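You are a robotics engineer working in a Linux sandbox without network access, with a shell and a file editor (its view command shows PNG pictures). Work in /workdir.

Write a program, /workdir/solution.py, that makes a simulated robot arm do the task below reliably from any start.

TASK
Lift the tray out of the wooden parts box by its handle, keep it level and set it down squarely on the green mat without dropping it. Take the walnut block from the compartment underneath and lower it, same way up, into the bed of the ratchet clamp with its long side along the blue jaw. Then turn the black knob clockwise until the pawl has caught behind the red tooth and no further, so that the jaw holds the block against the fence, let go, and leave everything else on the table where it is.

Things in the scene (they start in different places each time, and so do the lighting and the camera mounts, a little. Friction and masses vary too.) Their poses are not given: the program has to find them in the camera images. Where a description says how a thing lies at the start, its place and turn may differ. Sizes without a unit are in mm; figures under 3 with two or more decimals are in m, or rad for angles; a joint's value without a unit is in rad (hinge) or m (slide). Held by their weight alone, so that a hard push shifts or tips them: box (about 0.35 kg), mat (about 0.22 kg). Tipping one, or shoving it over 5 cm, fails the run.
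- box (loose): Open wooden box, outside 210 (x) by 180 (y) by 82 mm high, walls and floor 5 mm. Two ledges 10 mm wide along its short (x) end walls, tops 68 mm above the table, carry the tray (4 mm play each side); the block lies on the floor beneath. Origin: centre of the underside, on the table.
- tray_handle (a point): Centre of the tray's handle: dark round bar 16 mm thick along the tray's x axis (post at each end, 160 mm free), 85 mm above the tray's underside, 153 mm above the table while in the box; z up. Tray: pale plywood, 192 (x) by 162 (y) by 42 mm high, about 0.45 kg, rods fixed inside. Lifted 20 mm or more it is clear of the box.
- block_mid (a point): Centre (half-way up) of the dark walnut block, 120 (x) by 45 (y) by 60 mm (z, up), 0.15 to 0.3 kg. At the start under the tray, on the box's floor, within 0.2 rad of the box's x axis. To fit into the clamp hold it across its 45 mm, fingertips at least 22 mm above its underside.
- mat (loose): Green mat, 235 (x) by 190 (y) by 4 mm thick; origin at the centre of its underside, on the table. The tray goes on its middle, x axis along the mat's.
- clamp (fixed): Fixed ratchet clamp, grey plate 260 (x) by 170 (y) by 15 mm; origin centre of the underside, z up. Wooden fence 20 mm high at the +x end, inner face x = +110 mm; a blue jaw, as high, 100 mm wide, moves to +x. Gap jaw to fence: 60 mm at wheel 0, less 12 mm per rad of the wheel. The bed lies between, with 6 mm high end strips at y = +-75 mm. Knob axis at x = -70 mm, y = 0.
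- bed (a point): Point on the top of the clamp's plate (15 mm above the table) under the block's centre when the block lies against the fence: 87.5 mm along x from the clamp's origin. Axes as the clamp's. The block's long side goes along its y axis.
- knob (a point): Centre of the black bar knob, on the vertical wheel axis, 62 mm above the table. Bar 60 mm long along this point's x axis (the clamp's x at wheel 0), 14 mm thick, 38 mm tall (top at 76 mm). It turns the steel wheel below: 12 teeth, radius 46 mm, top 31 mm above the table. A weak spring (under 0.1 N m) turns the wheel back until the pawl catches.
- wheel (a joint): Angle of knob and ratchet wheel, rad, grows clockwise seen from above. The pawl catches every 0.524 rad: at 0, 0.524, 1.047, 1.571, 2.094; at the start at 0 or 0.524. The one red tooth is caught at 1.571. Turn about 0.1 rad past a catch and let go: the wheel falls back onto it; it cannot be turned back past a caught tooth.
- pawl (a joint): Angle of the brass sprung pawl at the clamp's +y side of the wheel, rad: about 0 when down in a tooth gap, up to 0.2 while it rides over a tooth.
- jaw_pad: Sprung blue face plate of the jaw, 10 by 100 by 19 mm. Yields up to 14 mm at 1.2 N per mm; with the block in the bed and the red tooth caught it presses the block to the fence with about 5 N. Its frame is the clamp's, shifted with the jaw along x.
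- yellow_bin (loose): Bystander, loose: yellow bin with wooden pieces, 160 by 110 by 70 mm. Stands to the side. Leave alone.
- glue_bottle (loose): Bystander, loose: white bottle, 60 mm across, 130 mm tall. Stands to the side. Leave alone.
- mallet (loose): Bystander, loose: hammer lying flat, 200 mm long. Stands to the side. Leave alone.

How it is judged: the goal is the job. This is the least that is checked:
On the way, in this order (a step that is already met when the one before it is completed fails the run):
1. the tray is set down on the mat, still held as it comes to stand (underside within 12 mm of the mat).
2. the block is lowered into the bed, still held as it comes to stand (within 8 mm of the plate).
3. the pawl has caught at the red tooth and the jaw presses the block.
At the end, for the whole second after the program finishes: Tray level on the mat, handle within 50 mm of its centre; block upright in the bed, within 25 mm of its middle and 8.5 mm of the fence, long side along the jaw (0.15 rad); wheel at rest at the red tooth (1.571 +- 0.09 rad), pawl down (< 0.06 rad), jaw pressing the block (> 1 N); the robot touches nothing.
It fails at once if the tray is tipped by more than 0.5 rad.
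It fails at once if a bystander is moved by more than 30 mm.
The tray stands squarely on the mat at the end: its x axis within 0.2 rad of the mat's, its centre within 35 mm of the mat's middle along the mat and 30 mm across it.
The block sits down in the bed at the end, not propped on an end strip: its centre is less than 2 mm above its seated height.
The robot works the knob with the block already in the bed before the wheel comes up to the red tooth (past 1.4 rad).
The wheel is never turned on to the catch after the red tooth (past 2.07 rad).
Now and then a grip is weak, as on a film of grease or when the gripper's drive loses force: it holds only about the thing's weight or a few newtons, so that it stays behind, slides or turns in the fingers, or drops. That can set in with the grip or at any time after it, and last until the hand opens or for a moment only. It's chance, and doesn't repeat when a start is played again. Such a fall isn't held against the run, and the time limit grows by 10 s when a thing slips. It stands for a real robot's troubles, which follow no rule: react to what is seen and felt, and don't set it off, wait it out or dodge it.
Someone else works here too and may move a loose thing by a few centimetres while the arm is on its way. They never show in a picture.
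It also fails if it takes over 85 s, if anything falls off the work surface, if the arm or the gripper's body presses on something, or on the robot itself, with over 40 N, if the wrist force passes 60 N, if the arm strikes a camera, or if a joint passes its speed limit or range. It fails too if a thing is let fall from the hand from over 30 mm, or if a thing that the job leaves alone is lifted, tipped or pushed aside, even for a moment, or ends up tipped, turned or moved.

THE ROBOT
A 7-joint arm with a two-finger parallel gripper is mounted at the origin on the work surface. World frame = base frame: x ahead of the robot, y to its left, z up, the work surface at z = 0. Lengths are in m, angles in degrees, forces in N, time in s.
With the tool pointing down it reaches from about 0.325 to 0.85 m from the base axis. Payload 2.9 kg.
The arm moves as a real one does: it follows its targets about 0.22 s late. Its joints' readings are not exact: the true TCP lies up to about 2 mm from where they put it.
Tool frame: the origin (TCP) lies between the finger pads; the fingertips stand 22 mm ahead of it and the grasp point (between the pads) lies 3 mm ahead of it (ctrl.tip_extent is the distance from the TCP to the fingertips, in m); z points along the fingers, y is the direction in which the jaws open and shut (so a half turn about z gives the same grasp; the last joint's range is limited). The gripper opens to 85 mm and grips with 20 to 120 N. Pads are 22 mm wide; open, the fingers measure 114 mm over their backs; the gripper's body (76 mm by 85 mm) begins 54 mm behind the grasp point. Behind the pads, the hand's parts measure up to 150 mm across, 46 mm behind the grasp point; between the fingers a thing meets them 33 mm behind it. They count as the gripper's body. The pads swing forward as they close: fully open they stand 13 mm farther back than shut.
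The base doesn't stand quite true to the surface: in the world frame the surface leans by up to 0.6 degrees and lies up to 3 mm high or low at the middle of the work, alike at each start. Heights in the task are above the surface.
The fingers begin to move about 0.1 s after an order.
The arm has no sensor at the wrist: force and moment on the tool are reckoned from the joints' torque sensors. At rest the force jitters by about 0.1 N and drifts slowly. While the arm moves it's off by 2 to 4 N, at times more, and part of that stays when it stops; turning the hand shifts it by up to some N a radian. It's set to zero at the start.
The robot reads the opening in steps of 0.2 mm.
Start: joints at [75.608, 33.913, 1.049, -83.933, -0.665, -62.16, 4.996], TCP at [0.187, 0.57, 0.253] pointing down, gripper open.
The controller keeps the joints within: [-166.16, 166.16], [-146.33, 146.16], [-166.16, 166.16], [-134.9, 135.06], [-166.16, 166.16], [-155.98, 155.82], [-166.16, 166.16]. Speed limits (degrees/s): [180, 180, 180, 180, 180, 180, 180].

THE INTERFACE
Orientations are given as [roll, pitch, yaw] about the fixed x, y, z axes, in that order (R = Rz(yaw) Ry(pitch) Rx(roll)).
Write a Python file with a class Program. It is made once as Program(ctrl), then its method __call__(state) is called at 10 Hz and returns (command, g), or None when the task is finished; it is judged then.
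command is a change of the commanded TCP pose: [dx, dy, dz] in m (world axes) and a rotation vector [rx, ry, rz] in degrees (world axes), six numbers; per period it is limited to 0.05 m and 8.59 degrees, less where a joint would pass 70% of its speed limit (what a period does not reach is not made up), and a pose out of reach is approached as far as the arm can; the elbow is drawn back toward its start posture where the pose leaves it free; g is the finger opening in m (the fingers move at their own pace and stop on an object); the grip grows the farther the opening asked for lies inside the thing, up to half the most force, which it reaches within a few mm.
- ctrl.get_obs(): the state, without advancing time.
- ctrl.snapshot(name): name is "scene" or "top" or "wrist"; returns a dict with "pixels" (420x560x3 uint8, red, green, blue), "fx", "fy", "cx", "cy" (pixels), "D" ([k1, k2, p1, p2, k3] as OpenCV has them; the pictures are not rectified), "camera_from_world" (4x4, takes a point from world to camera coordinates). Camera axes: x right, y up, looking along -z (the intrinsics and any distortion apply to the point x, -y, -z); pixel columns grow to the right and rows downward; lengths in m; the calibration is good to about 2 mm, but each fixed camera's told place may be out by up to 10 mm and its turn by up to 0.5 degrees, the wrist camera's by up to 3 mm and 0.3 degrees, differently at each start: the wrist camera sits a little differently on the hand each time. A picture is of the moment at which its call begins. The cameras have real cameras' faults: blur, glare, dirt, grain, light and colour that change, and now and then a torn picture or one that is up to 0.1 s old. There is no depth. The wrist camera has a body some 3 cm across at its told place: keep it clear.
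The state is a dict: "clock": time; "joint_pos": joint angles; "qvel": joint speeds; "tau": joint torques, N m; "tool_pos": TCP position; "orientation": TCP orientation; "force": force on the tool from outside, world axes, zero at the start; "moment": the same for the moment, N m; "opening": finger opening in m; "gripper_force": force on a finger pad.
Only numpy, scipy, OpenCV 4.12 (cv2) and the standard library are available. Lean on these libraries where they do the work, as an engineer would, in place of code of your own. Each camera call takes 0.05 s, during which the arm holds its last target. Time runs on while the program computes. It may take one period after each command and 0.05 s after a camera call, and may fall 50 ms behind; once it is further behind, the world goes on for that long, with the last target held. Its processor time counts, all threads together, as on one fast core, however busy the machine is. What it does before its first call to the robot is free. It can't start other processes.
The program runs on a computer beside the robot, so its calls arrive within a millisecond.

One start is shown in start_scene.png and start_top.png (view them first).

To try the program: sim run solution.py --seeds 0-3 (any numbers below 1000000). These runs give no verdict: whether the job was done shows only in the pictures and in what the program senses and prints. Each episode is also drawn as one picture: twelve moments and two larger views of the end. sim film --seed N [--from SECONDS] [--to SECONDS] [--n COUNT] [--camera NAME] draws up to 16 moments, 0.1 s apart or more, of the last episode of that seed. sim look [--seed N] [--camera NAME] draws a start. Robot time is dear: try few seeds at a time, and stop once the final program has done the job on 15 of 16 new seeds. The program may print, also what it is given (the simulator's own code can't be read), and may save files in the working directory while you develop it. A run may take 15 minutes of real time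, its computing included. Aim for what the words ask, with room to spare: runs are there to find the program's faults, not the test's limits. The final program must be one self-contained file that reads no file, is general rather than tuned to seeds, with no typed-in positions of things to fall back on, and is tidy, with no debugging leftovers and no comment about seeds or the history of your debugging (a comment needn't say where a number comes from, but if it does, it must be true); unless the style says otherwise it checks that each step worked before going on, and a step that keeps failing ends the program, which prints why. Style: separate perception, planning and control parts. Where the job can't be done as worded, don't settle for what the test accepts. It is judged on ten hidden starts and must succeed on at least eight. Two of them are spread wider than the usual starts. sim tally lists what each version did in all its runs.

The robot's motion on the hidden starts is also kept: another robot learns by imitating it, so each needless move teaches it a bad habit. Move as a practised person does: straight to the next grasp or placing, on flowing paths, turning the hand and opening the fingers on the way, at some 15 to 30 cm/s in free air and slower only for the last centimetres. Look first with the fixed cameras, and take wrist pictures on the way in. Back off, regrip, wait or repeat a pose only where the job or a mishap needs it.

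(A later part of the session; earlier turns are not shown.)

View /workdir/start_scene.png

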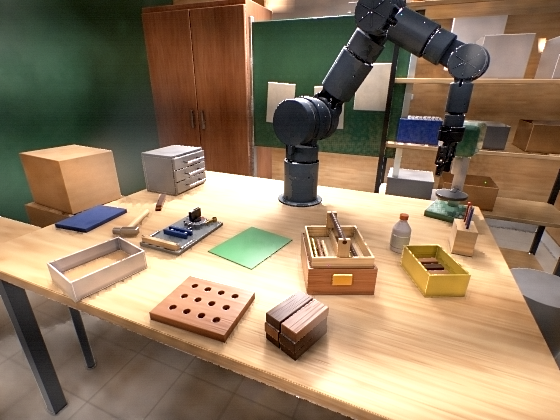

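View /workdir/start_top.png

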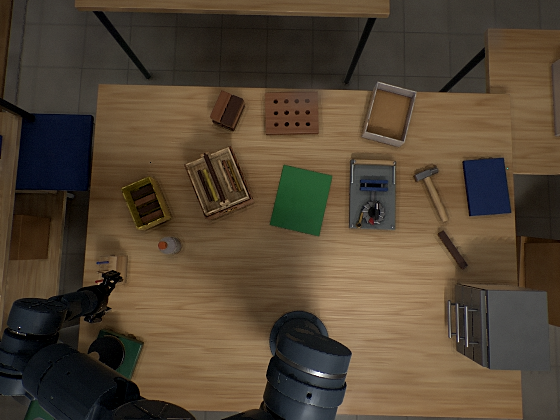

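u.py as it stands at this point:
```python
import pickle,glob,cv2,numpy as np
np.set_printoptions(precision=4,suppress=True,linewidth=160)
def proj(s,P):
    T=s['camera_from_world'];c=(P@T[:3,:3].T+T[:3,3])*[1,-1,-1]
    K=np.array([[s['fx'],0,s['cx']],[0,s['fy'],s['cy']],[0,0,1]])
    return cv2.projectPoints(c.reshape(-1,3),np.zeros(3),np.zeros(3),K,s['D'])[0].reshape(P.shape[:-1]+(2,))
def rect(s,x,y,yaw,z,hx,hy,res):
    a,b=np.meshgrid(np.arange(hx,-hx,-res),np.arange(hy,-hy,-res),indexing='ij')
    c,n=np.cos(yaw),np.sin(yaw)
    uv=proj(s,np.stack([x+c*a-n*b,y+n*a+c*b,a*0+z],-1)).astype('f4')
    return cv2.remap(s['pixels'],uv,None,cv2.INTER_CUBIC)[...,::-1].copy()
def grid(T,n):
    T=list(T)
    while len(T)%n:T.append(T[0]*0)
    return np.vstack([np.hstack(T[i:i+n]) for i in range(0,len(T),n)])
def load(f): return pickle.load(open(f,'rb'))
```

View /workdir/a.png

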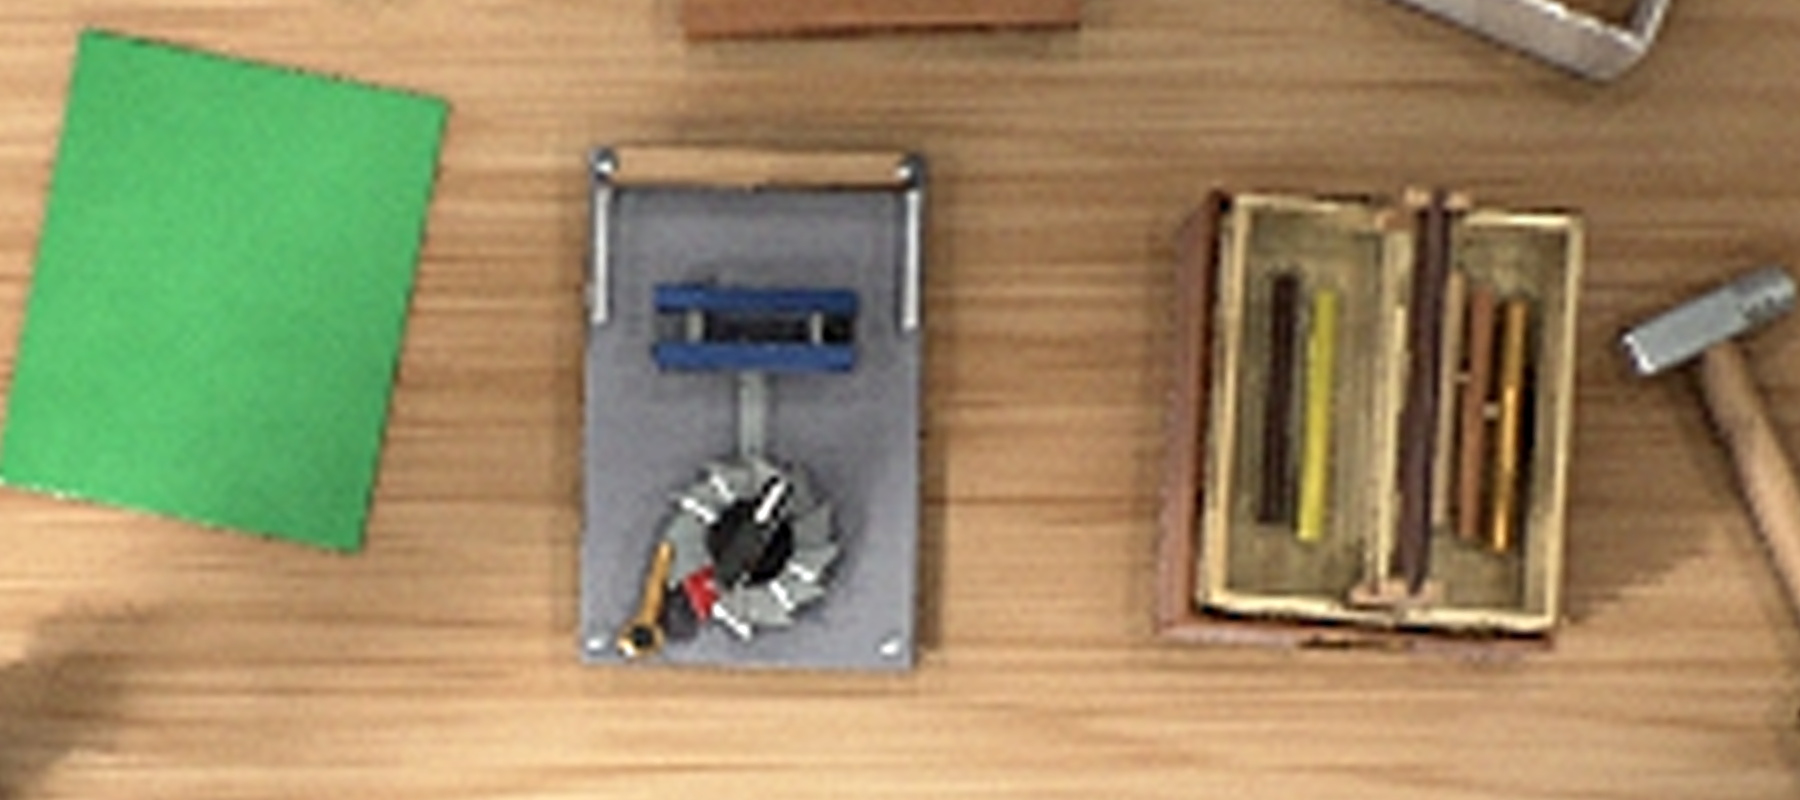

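```bash
cd /workdir; cat > ex.py <<'E'
import numpy as np, pickle
from scipy.spatial.transform import Rotation as R
class Program:
    def __init__(s, ctrl):
        s.c=ctrl; s.g=None; s.log=[]; s.pics=[]
    def __call__(s, st):
        s.st=st
        if s.g is None:
            s.p=np.r_[st['tool_pos'],st['orientation'][2]]; s.g=s.run(); s.o=.085
        s.log.append((st,s.p.copy()))
        try: t=next(s.g)
        except StopIteration:
            pickle.dump((s.log,s.pics),open('/workdir/d/ex.pkl','wb')); return None
        d=t-s.p; s.p=t.copy()
        return np.r_[d[:3],0,0,d[3]],s.o
    def pic(s,tag,n='wrist'):
        o=s.c.get_obs(); s.pics.append((tag,o,s.c.snapshot(n)))
    def mv(s,t,T,snap=False,tag='still'):
        a=s.p.copy();t=np.array(t,float);n=int(T*10)
        for i in range(1,n+1):
            u=i/n
            if snap: s.pic('mov')
            yield a+(t-a)*(3*u*u-2*u**3)
        for i in range(7): yield t
        s.pic(tag)
    def run(s):
        yield from s.mv([.54,.074,.28,0],3)
        yield from s.mv([.54,.074,.15,0],1,True)
        yield from s.mv([.63,.074,.15,-90],2,True)
        yield from s.mv([.477,.074,.12,-30],2)
        yield from s.mv([.5,.0,.3,0],1.5)
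        yield from s.mv([.53,-.225,.3,-4],1.5,True)
        yield from s.mv([.53,-.225,.21,-4],1,True)
        s.pic('f','top');s.pic('f','scene')
        s.o=0.0
        yield from s.mv([.53,-.225,.21,-4],1)
        s.o=0.045
        yield from s.mv([.6,.339,.25,-10],3)
E
sim run ex.py --seeds 12; python3 -c "
from u import *
log,pics=load('d/ex.pkl')
S=[cv2.resize(p[2]['pixels'][...,::-1],None,fx=1.2,fy=1.2) for p in pics if p[0]in('still','f')]
cv2.imwrite('a.png',grid(S,3))
S=[p[2]['pixels'][...,::-1] for p in pics if p[0]=='mov']
cv2.imwrite('b.png',grid(S[3::6],3))
for st,p in log[:62]+log[-58:-30]: print(round(st['clock'],3),p,st['tool_pos'],st['orientation'],st['force'],st['opening'],round(st['gripper_force'],1))
"
```

View /workdir/a.png

View /workdir/b.png

```text
seed 12: ran (26.96 s, 0.06 s of it while the program computed)
  peaks (forces smoothed over 0.04 s; joint_speed as a share of its limit): {'wrist_N': 1.45, 'joint_speed': 0.24}
seed 12 drawn, picture: /workdir/pics/film_29_12.png
1 run
0.0 [ 0.1862  0.5704  0.2529 71.8492] [0.1862 0.5704 0.2529] [-179.8943    0.028    71.8492] [0. 0. 0.] 0.085484 0.0
0.1 [ 0.1874  0.5687  0.253  71.615 ] [0.1862 0.5704 0.2529] [-179.8936    0.022    71.8485] [-1.2809  0.2769 -0.2167] 0.085484 0.0
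0.2 [ 0.1907  0.564   0.2532 70.9338] [0.1863 0.5704 0.2532] [-179.8933   -0.0049   71.8432] [-1.2344 -0.0602 -0.6079] 0.084968 0.0
0.3 [ 0.1961  0.5565  0.2537 69.8374] [0.1866 0.5705 0.2545] [-179.9074   -0.1255   71.8196] [-3.9992  0.8756 -1.4554] 0.084968 0.0
0.4 [ 0.2034  0.5462  0.2542 68.3579] [0.1908 0.5664 0.2566] [179.9567  -0.2068  71.1936] [-2.1104  3.2096 -0.1654] 0.084968 0.0
0.5 [ 0.2124  0.5336  0.2549 66.527 ] [0.1972 0.5571 0.2557] [179.9751  -0.1258  69.8686] [-2.8252  0.9622 -0.8189] 0.084968 0.0
0.6 [ 0.223   0.5187  0.2557 64.3769] [0.2051 0.5458 0.2556] [179.9681  -0.0433  68.3021] [-3.4239  1.3155 -0.4434] 0.084968 0.0
0.7 [ 0.235   0.5019  0.2566 61.9393] [0.2144 0.5331 0.2561] [179.9765  -0.0458  66.4376] [-2.5146  2.0631  1.0808] 0.084968 0.0
0.8 [ 0.2483  0.4833  0.2577 59.2463] [0.2252 0.5183 0.2569] [179.9789  -0.0485  64.2849] [-2.5219  0.5458 -0.3847] 0.084968 0.0
0.9 [ 0.2626  0.4631  0.2588 56.3298] [0.2372 0.5016 0.2578] [179.981   -0.0474  61.8651] [-3.7586  2.3463  0.4313] 0.084968 0.0
1.0 [ 0.2779  0.4417  0.2599 53.2216] [0.2505 0.4832 0.2587] [179.9823  -0.0459  59.2013] [-3.5211  0.9942 -1.4748] 0.084968 0.0
1.1 [ 0.294   0.4191  0.2612 49.9538] [0.2648 0.4633 0.2598] [179.9833  -0.0446  56.3172] [-3.3132  3.177   0.1839] 0.084968 0.0
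1.2 [ 0.3107  0.3956  0.2624 46.5583] [0.2801 0.4421 0.2609] [179.985   -0.0429  53.2303] [-3.2369  2.2543 -1.0838] 0.084968 0.0
1.3 [ 0.3279  0.3715  0.2638 43.067 ] [0.2961 0.4198 0.2621] [179.9869  -0.042   49.9174] [-1.6754  2.1319  0.5428] 0.084968 0.0
1.4 [ 0.3454  0.347   0.2651 39.5117] [0.3127 0.3966 0.2635] [179.9939  -0.0544  46.4036] [-2.0347  2.4157  0.0673] 0.084968 0.0
1.5 [ 0.3631  0.3222  0.2664 35.9246] [0.3297 0.3727 0.2649] [-179.9967   -0.0694   42.9561] [-2.263   0.4756 -1.7172] 0.084968 0.0
1.6 [ 0.3808  0.2974  0.2678 32.3375] [0.347  0.3484 0.2663] [-179.9877   -0.0799   39.4279] [-3.5642  0.9264  0.1441] 0.084968 0.0
1.7 [ 0.3983  0.2728  0.2691 28.7823] [0.3645 0.3239 0.2676] [-179.9777   -0.1063   35.863 ] [-2.4683  1.1217 -0.0372] 0.084968 0.0
1.8 [ 0.4155  0.2487  0.2705 25.2909] [0.3823 0.2996 0.2689] [-179.9605   -0.2154   32.2947] [-1.818   0.558  -0.4651] 0.084968 0.0
1.9 [ 0.4322  0.2253  0.2717 21.8954] [0.3989 0.2743 0.27  ] [-179.9211   -0.3154   28.7193] [-1.4747  2.4485 -0.0293] 0.084968 0.0
2.0 [ 0.4483  0.2027  0.273  18.6276] [0.4151 0.2495 0.2717] [-179.8374   -0.5364   25.1777] [-2.0115  2.0576  0.1199] 0.084968 0.0
2.1 [ 0.4636  0.1812  0.2741 15.5194] [0.4328 0.2269 0.2753] [-179.7414   -0.9382   21.7916] [-2.1205  2.838  -0.7338] 0.084968 0.0
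2.2 [ 0.4779  0.1611  0.2752 12.6029] [0.4485 0.2043 0.2766] [-179.7331   -0.9027   18.5276] [-3.07    3.1034  0.0122] 0.084968 0.0
2.3 [0.4912 0.1425 0.2763 9.9099] [0.4635 0.1828 0.2774] [-179.7476   -0.8652   15.4195] [-1.7877  0.0987  0.7728] 0.084968 0.0
2.4 [0.5032 0.1256 0.2772 7.4723] [0.4776 0.1625 0.2784] [-179.7585   -0.8439   12.5369] [-3.4939  2.6801 -1.3426] 0.084968 0.0
2.5 [0.5138 0.1108 0.278  5.3222] [0.4907 0.1436 0.2794] [-179.7756   -0.8343    9.9628] [-0.6784  1.1356 -0.7871] 0.084968 0.0
2.6 [0.5228 0.0981 0.2787 3.4913] [0.5027 0.1254 0.2806] [-179.8394   -0.8458    7.4662] [-2.6344  2.2812 -1.1361] 0.084968 0.0
2.7 [0.5301 0.0879 0.2792 2.0118] [0.5131 0.1085 0.2818] [-179.9321   -0.8724    5.1231] [-2.0805  2.1262 -1.22  ] 0.084968 0.0
2.8 [0.5355 0.0803 0.2797 0.9154] [0.5219 0.0941 0.2828] [-179.959    -0.8945    3.0932] [-1.7891  2.6269  0.9402] 0.084968 0.0
2.9 [0.5388 0.0756 0.2799 0.2342] [0.5287 0.0854 0.2831] [-179.8303   -0.7266    1.6533] [-0.6693  1.0095  0.7084] 0.084968 0.0
3.0 [0.54  0.074 0.28  0.   ] [0.5343 0.0814 0.282 ] [-179.6442   -0.4468    0.7383] [-1.1516  1.4459  0.21  ] 0.084968 0.0
3.1 [0.54  0.074 0.28  0.   ] [0.538  0.0774 0.2806] [-179.7824   -0.2176    0.2606] [-1.1677  1.8109  1.012 ] 0.084968 0.0
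3.2 [0.54  0.074 0.28  0.   ] [0.5397 0.0752 0.2801] [-179.8835   -0.0819    0.0325] [-2.2673  1.9352 -0.2273] 0.084968 0.0
3.3 [0.54  0.074 0.28  0.   ] [0.5405 0.0745 0.2797] [-179.9469    0.002    -0.028 ] [-4.1499  2.3834  0.0388] 0.084968 0.0
3.4 [0.54  0.074 0.28  0.   ] [0.5413 0.0744 0.2789] [179.9989   0.0773  -0.0276] [-2.8415  2.3266 -0.2802] 0.084968 0.0
3.5 [0.54  0.074 0.28  0.   ] [0.5421 0.0743 0.2783] [179.9445   0.1282  -0.0214] [-3.2282  2.714   0.5321] 0.084968 0.0
3.6 [0.54  0.074 0.28  0.   ] [0.5428 0.0743 0.2778] [179.9108   0.1656  -0.0133] [-1.8233  3.1954  0.2938] 0.084968 0.0
3.7 [0.54  0.074 0.28  0.   ] [0.5439 0.0745 0.2794] [179.9547  -0.0105  -0.0049] [-0.3015  1.5116  0.1071] 0.084968 0.0
3.9 [0.54   0.074  0.2764 0.    ] [0.5416 0.0738 0.2808] [179.9997   0.0252  -0.0503] [-0.8173  2.6996 -1.645 ] 0.084968 0.0
4.05 [0.54   0.074  0.2665 0.    ] [0.5392 0.0734 0.2786] [179.9617   0.3755  -0.0524] [-1.3742  2.2127  0.2983] 0.084968 0.0
4.2 [0.54   0.074  0.2519 0.    ] [0.5407 0.0737 0.2742] [-179.915    -0.0932   -0.0522] [-1.4548  1.5845  0.7866] 0.084968 0.0
4.35 [0.54   0.074  0.2342 0.    ] [0.5419 0.0738 0.2644] [-179.8557   -0.4215   -0.0761] [-1.4094  2.3269  1.6218] 0.084968 0.0
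4.5 [0.54  0.074 0.215 0.   ] [0.5415 0.0733 0.245 ] [179.9599  -0.0945  -0.1007] [-2.9198  3.3112 -0.5384] 0.084968 0.0
4.65 [0.54   0.074  0.1958 0.    ] [0.5415 0.0725 0.2253] [179.7851   0.0449  -0.0159] [-2.5328  2.764  -0.2261] 0.084968 0.0
4.8 [0.54   0.074  0.1781 0.    ] [0.5417 0.0725 0.2063] [179.7858   0.0381   0.0339] [-3.1894  0.8657 -0.0046] 0.084968 0.0
4.95 [0.54   0.074  0.1635 0.    ] [0.5415 0.0732 0.188 ] [179.894    0.0505  -0.0081] [-1.1733  2.9723  1.8397] 0.084968 0.0
5.1 [0.54   0.074  0.1536 0.    ] [0.5414 0.0734 0.172 ] [179.9368   0.0579  -0.032 ] [-1.8449  1.2804  0.4836] 0.084968 0.0
5.25 [0.54  0.074 0.15  0.   ] [0.5413 0.0735 0.1599] [179.958    0.0564  -0.0453] [-1.2806  2.1161  0.7995] 0.084968 0.0
5.35 [0.54  0.074 0.15  0.   ] [0.5412 0.0736 0.155 ] [179.9856   0.0464  -0.0436] [-1.093   1.6359 -0.0207] 0.084968 0.0
5.45 [0.54  0.074 0.15  0.   ] [0.5411 0.074  0.1522] [-179.942     0.0388   -0.0342] [-1.7184  1.4303  0.2654] 0.084968 0.0
5.55 [0.54  0.074 0.15  0.   ] [0.5411 0.0745 0.1512] [-179.8407    0.0029   -0.0557] [-1.2787  0.9553  1.0556] 0.084968 0.0
5.65 [0.54  0.074 0.15  0.   ] [0.5409 0.0751 0.1503] [-179.7495    0.0333   -0.2143] [-0.9638  2.2067 -0.6433] 0.084968 0.0
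5.75 [0.54  0.074 0.15  0.   ] [0.5409 0.0744 0.1499] [-179.8772    0.0599   -0.1309] [-1.1373  2.4853 -0.617 ] 0.084968 0.0
5.85 [0.54  0.074 0.15  0.   ] [0.5408 0.074  0.1493] [-179.9427    0.1069   -0.109 ] [-1.1881  1.4941  0.2529] 0.084968 0.0
5.95 [0.54  0.074 0.15  0.   ] [0.5406 0.0737 0.1488] [-179.9917    0.1554   -0.0887] [-1.1143  2.2102  0.7289] 0.084968 0.0
6.15 [ 0.5407  0.074   0.15   -0.6525] [0.5403 0.0734 0.148 ] [179.9501   0.2399  -0.1048] [0.1362 2.4909 1.4035] 0.084968 0.0
6.3 [ 0.5425  0.074   0.15   -2.52  ] [0.5405 0.0733 0.148 ] [179.9335   0.2403  -0.538 ] [-0.6401  1.5924  0.0125] 0.084968 0.0
6.45 [ 0.5455  0.074   0.15   -5.4675] [0.5405 0.0733 0.148 ] [179.9294   0.2381  -1.7375] [0.9197 1.0541 0.2278] 0.084968 0.0
6.6 [ 0.5494  0.074   0.15   -9.36  ] [0.5459 0.0741 0.1505] [-179.9691   -0.286    -3.8161] [-1.3816  0.3049 -0.6291] 0.084968 0.0
6.75 [  0.5541   0.074    0.15   -14.0625] [0.5528 0.0714 0.1545] [-179.7977   -0.8288   -7.5202] [-1.5786  2.5125  2.509 ] 0.084968 0.0
6.9 [  0.5594   0.074    0.15   -19.44  ] [0.5566 0.071  0.154 ] [-179.7452   -0.7374  -11.7745] [-1.612   3.0952  0.2894] 0.084968 0.0
7.05 [  0.5654   0.074    0.15   -25.3575] [0.5614 0.0709 0.1538] [-179.6966   -0.6858  -16.7359] [-1.0903  3.0093  0.4686] 0.084968 0.0
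19.65 [ 0.53  -0.225  0.21  -4.   ] [ 0.5314 -0.2255  0.211 ] [179.9791  -0.032   -4.0519] [-1.4632  2.2812  0.5931] 0.084968 0.0
19.75 [ 0.53  -0.225  0.21  -4.   ] [ 0.5314 -0.2255  0.2108] [179.9789  -0.0312  -4.0527] [-0.9801  2.2893  0.7364] 0.084968 0.0
19.85 [ 0.53  -0.225  0.21  -4.   ] [ 0.5313 -0.2254  0.2107] [179.9815  -0.0202  -4.0522] [-0.998   2.3994  0.6166] 0.084968 0.0
19.95 [ 0.53  -0.225  0.21  -4.   ] [ 0.5313 -0.2254  0.2106] [179.9839  -0.0104  -4.0528] [-1.2392  2.5805  0.6611] 0.084968 0.0
20.2 [ 0.53  -0.225  0.21  -4.   ] [ 0.5312 -0.2254  0.2105] [179.986   -0.0017  -4.0526] [-1.1205  2.7998  0.8316] 0.084968 0.0
20.3 [ 0.53  -0.225  0.21  -4.   ] [ 0.5312 -0.2254  0.2105] [179.9865  -0.0001  -4.0525] [-1.0641  2.7647  0.9563] 0.072756 0.0
20.4 [ 0.53  -0.225  0.21  -4.   ] [ 0.5311 -0.2254  0.2105] [179.987    0.0026  -4.0528] [-0.8952  2.8177  0.9078] 0.058652 0.0
20.5 [ 0.53  -0.225  0.21  -4.   ] [ 0.5311 -0.2254  0.2104] [179.9879   0.0052  -4.0528] [-0.6968  3.0618  0.634 ] 0.043516 0.0
20.6 [ 0.53  -0.225  0.21  -4.   ] [ 0.5311 -0.2254  0.2104] [179.9883   0.0074  -4.0527] [-0.8808  3.579   0.3734] 0.027692 0.0
20.7 [ 0.53  -0.225  0.21  -4.   ] [ 0.531  -0.2254  0.2104] [179.989    0.0103  -4.0531] [-1.0042  3.4552  0.1646] 0.011868 0.0
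20.8 [ 0.53  -0.225  0.21  -4.   ] [ 0.531  -0.2254  0.2104] [179.9896   0.0124  -4.0528] [-0.7622  3.321   0.0293] 0.000172 0.0
20.9 [ 0.53  -0.225  0.21  -4.   ] [ 0.531  -0.2254  0.2104] [179.9899   0.0145  -4.0528] [-0.7429  3.2073  0.0402] 0.0 0.0
21.0 [ 0.53  -0.225  0.21  -4.   ] [ 0.531  -0.2253  0.2104] [179.9907   0.0171  -4.0529] [-0.7723  3.335   0.022 ] 0.0 0.0
21.1 [ 0.53  -0.225  0.21  -4.   ] [ 0.531  -0.2253  0.2103] [179.9915   0.0197  -4.0981] [-1.1303  2.7112  0.0072] 0.0 0.0
21.2 [ 0.53  -0.225  0.21  -4.   ] [ 0.5315 -0.2245  0.2101] [-179.9536    0.01     -4.0175] [-1.4634  2.4805 -0.1125] 0.0 0.0
21.3 [ 0.53  -0.225  0.21  -4.   ] [ 0.5316 -0.2243  0.2101] [-179.9375    0.0062   -3.9974] [-1.5849  2.1322  0.5156] 0.0 0.0
21.4 [ 0.53  -0.225  0.21  -4.   ] [ 0.5316 -0.2241  0.2101] [-179.9329    0.0096   -4.0324] [-1.508   2.4264  0.2005] 0.0 0.0
21.5 [ 0.53  -0.225  0.21  -4.   ] [ 0.5315 -0.2242  0.2101] [-179.936     0.0123   -4.0412] [-1.455   1.6926  0.1584] 0.0 0.0
21.6 [ 0.53  -0.225  0.21  -4.   ] [ 0.5316 -0.2242  0.21  ] [-179.9325    0.014    -4.0338] [-1.5036  1.8355  0.0004] 0.0 0.0
21.7 [ 0.53  -0.225  0.21  -4.   ] [ 0.5315 -0.2242  0.21  ] [-179.9327    0.0166   -4.0393] [-1.399   1.3485  0.9805] 0.0 0.0
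21.8 [ 0.53  -0.225  0.21  -4.   ] [ 0.5315 -0.2244  0.2099] [-179.9031    0.0101   -4.0668] [-2.3825  2.3242  0.4576] 0.0 0.0
21.95 [ 0.5302 -0.2232  0.2101 -4.0196] [ 0.5313 -0.2252  0.21  ] [-179.9829    0.0282   -4.0336] [-0.4733  2.3336 -0.1971] 0.0 0.0
22.05 [ 0.5309 -0.2178  0.2105 -4.0764] [ 0.5314 -0.225   0.21  ] [-179.9738    0.0318   -4.1374] [-0.718   2.8719 -0.0085] 0.013244 0.0
22.15 [ 0.532  -0.2092  0.2111 -4.168 ] [ 0.5299 -0.2247  0.2092] [-179.9538    0.1809   -4.4422] [-0.4879  1.3531  1.3614] 0.028208 0.0
22.25 [ 0.5334 -0.1976  0.2119 -4.2916] [ 0.5305 -0.2198  0.2079] [-179.9408    0.2572   -4.5255] [-2.171   1.3949 -0.1692] 0.043172 0.0
22.35 [ 0.5352 -0.1832  0.213  -4.4444] [ 0.5321 -0.2092  0.2068] [-179.8919    0.4344   -4.3605] [-2.6105  1.7323  0.5787] 0.045064 0.0
22.45 [ 0.5373 -0.1663  0.2142 -4.624 ] [ 0.5349 -0.1961  0.2087] [-179.9223    0.3298   -4.2089] [-0.5171 -0.1057  0.2679] 0.045064 0.0
22.55 [ 0.5397 -0.1472  0.2155 -4.8276] [ 0.5374 -0.1823  0.2119] [179.9268   0.1476  -4.2625] [-1.2707  1.0051 -0.332 ] 0.045064 0.0
```

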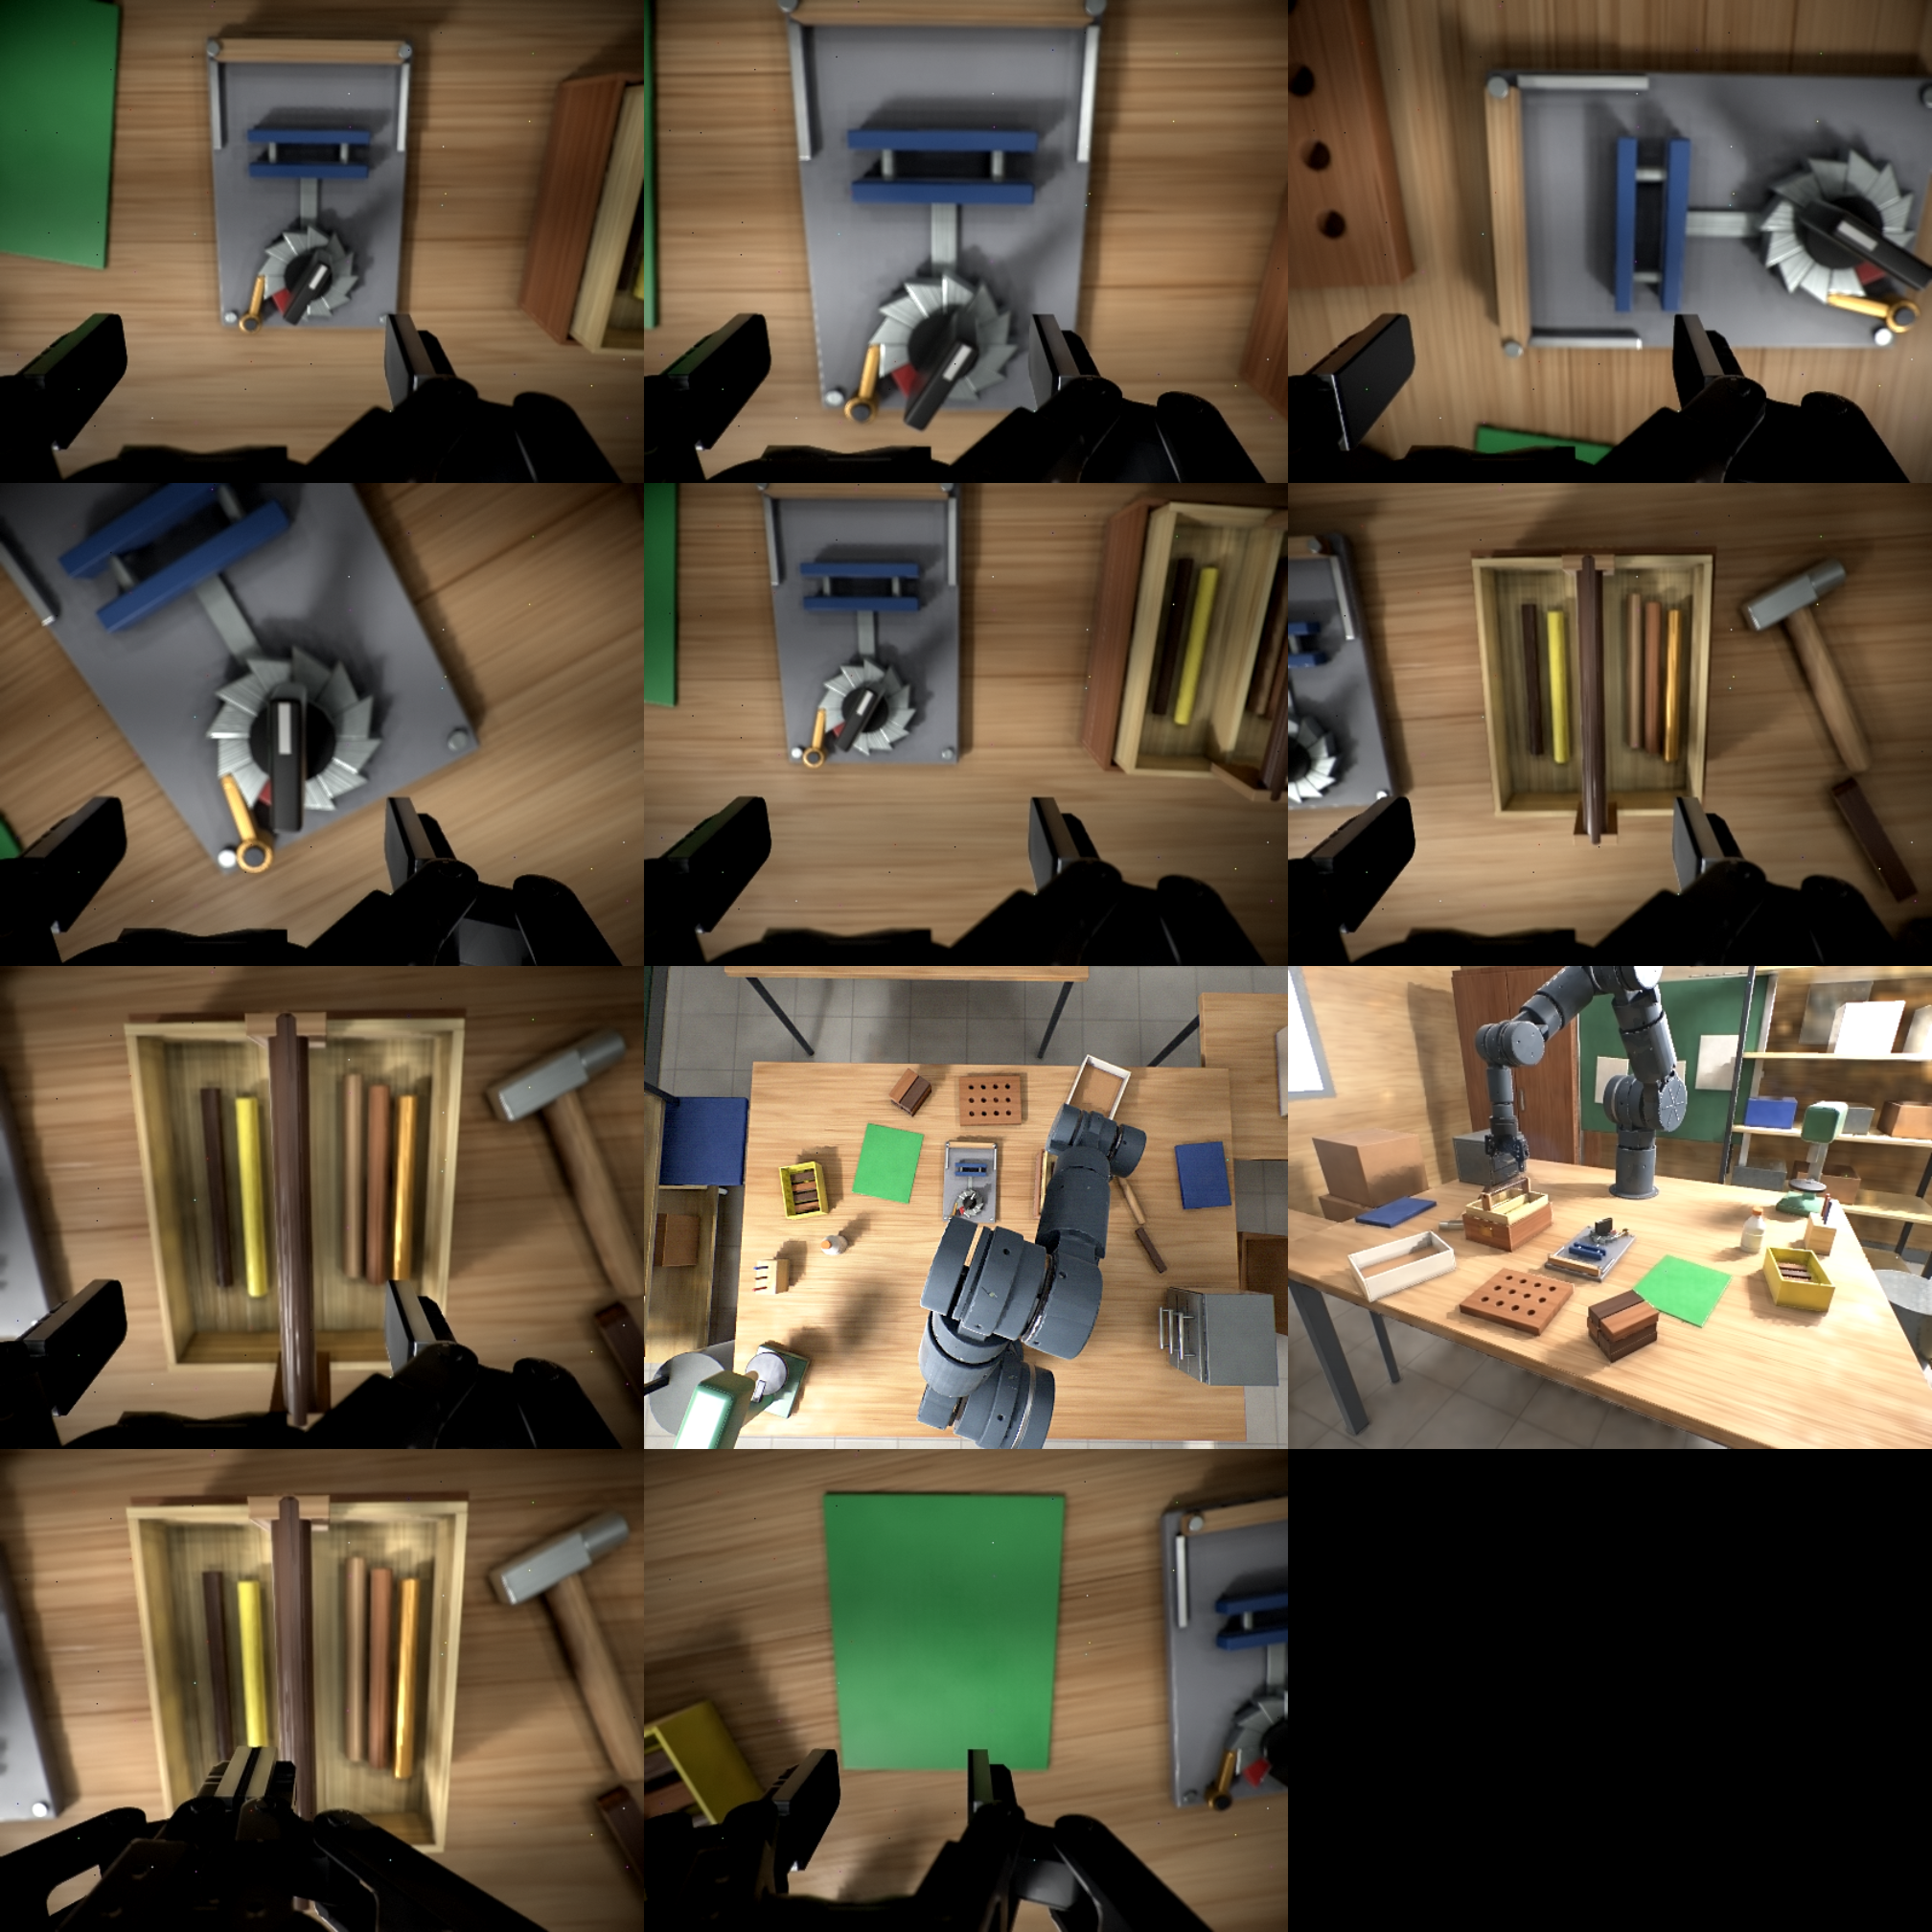

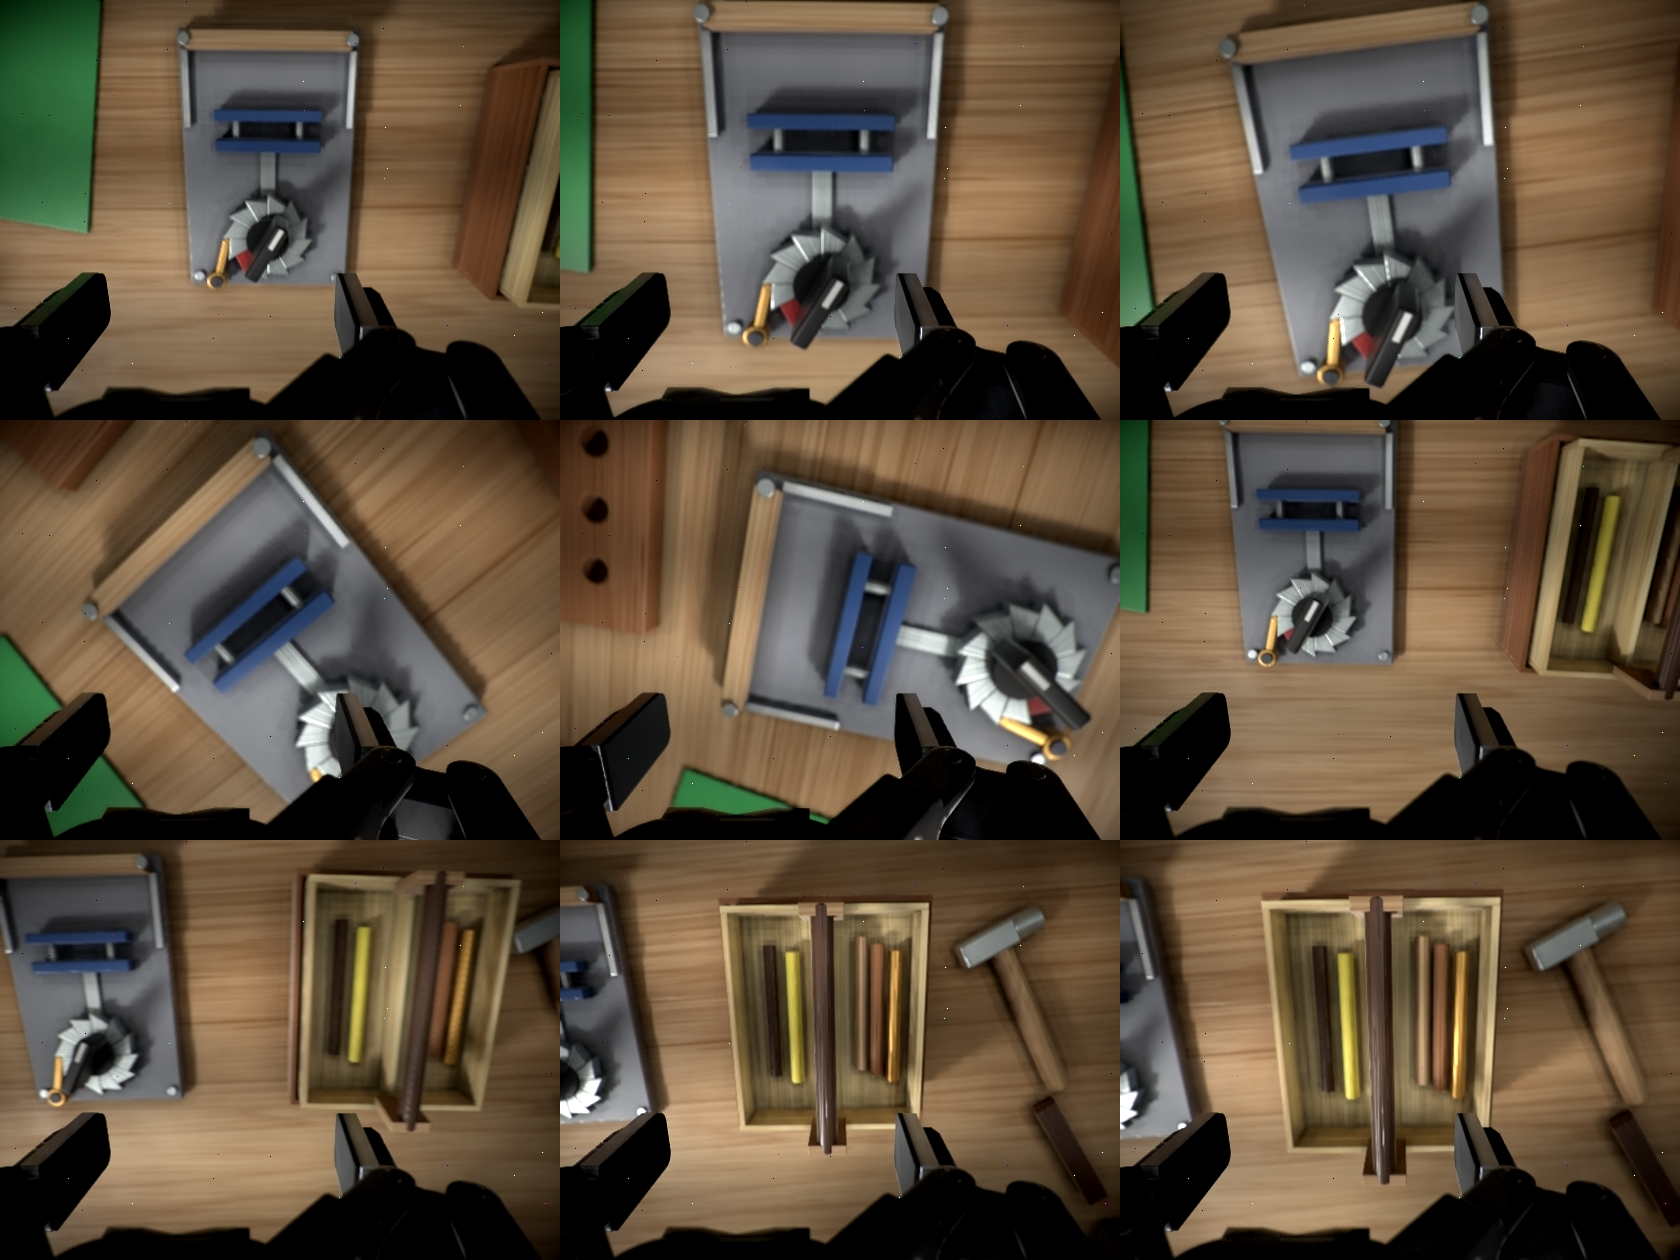

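```bash
cd /workdir; cat >> u.py <<'E'
def ruled(s,x,y,yaw,z,hx=.14,hy=.1,res=.0003):
    im=rect(s,x,y,yaw,z,hx,hy,res); im=(255*(im/255.)**.7).astype('u1');o=im.copy()
    for k in range(-int(hx*100),int(hx*100)+1):
        r=int(round((hx-k/100)/res));cv2.line(o,(0,r),(2000,r),(0,255,255),1);cv2.putText(im,str(k*10),(0,r),0,.4,(255,255,255))
    for k in range(-int(hy*100),int(hy*100)+1):
        r=int(round((hy-k/100)/res));cv2.line(o,(r,0),(r,2000),(0,255,255),1);cv2.putText(im,str(k),(r,12),0,.4,(255,255,255))
    return cv2.addWeighted(im,.75,o,.25,0)
E
python3 -c "
from u import *
from scipy.spatial.transform import Rotation as R
log,pics=load('d/ex.pkl')
P=[p for p in pics if p[0]=='still'];S=[p[2] for p in P]
for t,o,s in pics[::7]:
  T=np.eye(4);T[:3,:3]=R.from_euler('xyz',o['orientation'],degrees=True).as_matrix();T[:3,3]=o['tool_pos']
  M=np.linalg.inv(s['camera_from_world']@T);print(t,M[:3,3],M[:3,2],o['joint_pos'].round())
cv2.imwrite('a.png',grid([ruled(S[0],.5465,.074,-.017,.015),ruled(S[0],.5465,.074,-.017,.035),ruled(S[2],.5465,.074,-.017,.035),ruled(S[3],.4765,.074,-.54,.076),ruled(S[5],.53,-.225,-.07,.11),ruled(S[5],.53,-.225,-.07,.153)],3))
"
```

View /workdir/a.png

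```text
still [ 0.0709  0.0221 -0.1205] [ 0.278   0.0001 -0.9606] [ 21.  32. -12. -87.   7. -63.   7.]
mov [ 0.0709  0.0221 -0.1205] [ 0.278   0.0001 -0.9606] [ 19.  34. -10. -91.   7. -55.   7.]
mov [ 0.0709  0.0221 -0.1205] [ 0.278   0.0001 -0.9606] [ 17.  39.  -7. -96.   6. -46.   8.]
mov [ 0.0709  0.0221 -0.1205] [ 0.278   0.0001 -0.9606] [ 18.  42. -11. -89.  10. -48.  32.]
mov [ 0.0709  0.0221 -0.1205] [ 0.278   0.0001 -0.9606] [ 19.  48. -16. -79.  15. -54.  73.]
mov [ 0.0709  0.0221 -0.1205] [ 0.278   0.0001 -0.9606] [  5.  21.   1. -98.  -1. -62.   6.]
mov [ 0.0709  0.0221 -0.1205] [ 0.278   0.0001 -0.9606] [ -1.  23.  -1. -95.   1. -62.  -2.]
mov [ 0.0709  0.0221 -0.1205] [ 0.278   0.0001 -0.9606] [-16.  29.  -2. -85.   1. -66. -14.]
mov [ 0.0709  0.0221 -0.1205] [ 0.278   0.0001 -0.9606] [-18.  31.  -1. -86.   0. -63. -15.]
f [ 0.7742 -0.7264 -0.2986] [ 0.827  -0.4069 -0.388 ] [-18.  35.  -1. -90.   1. -55. -15.]
```

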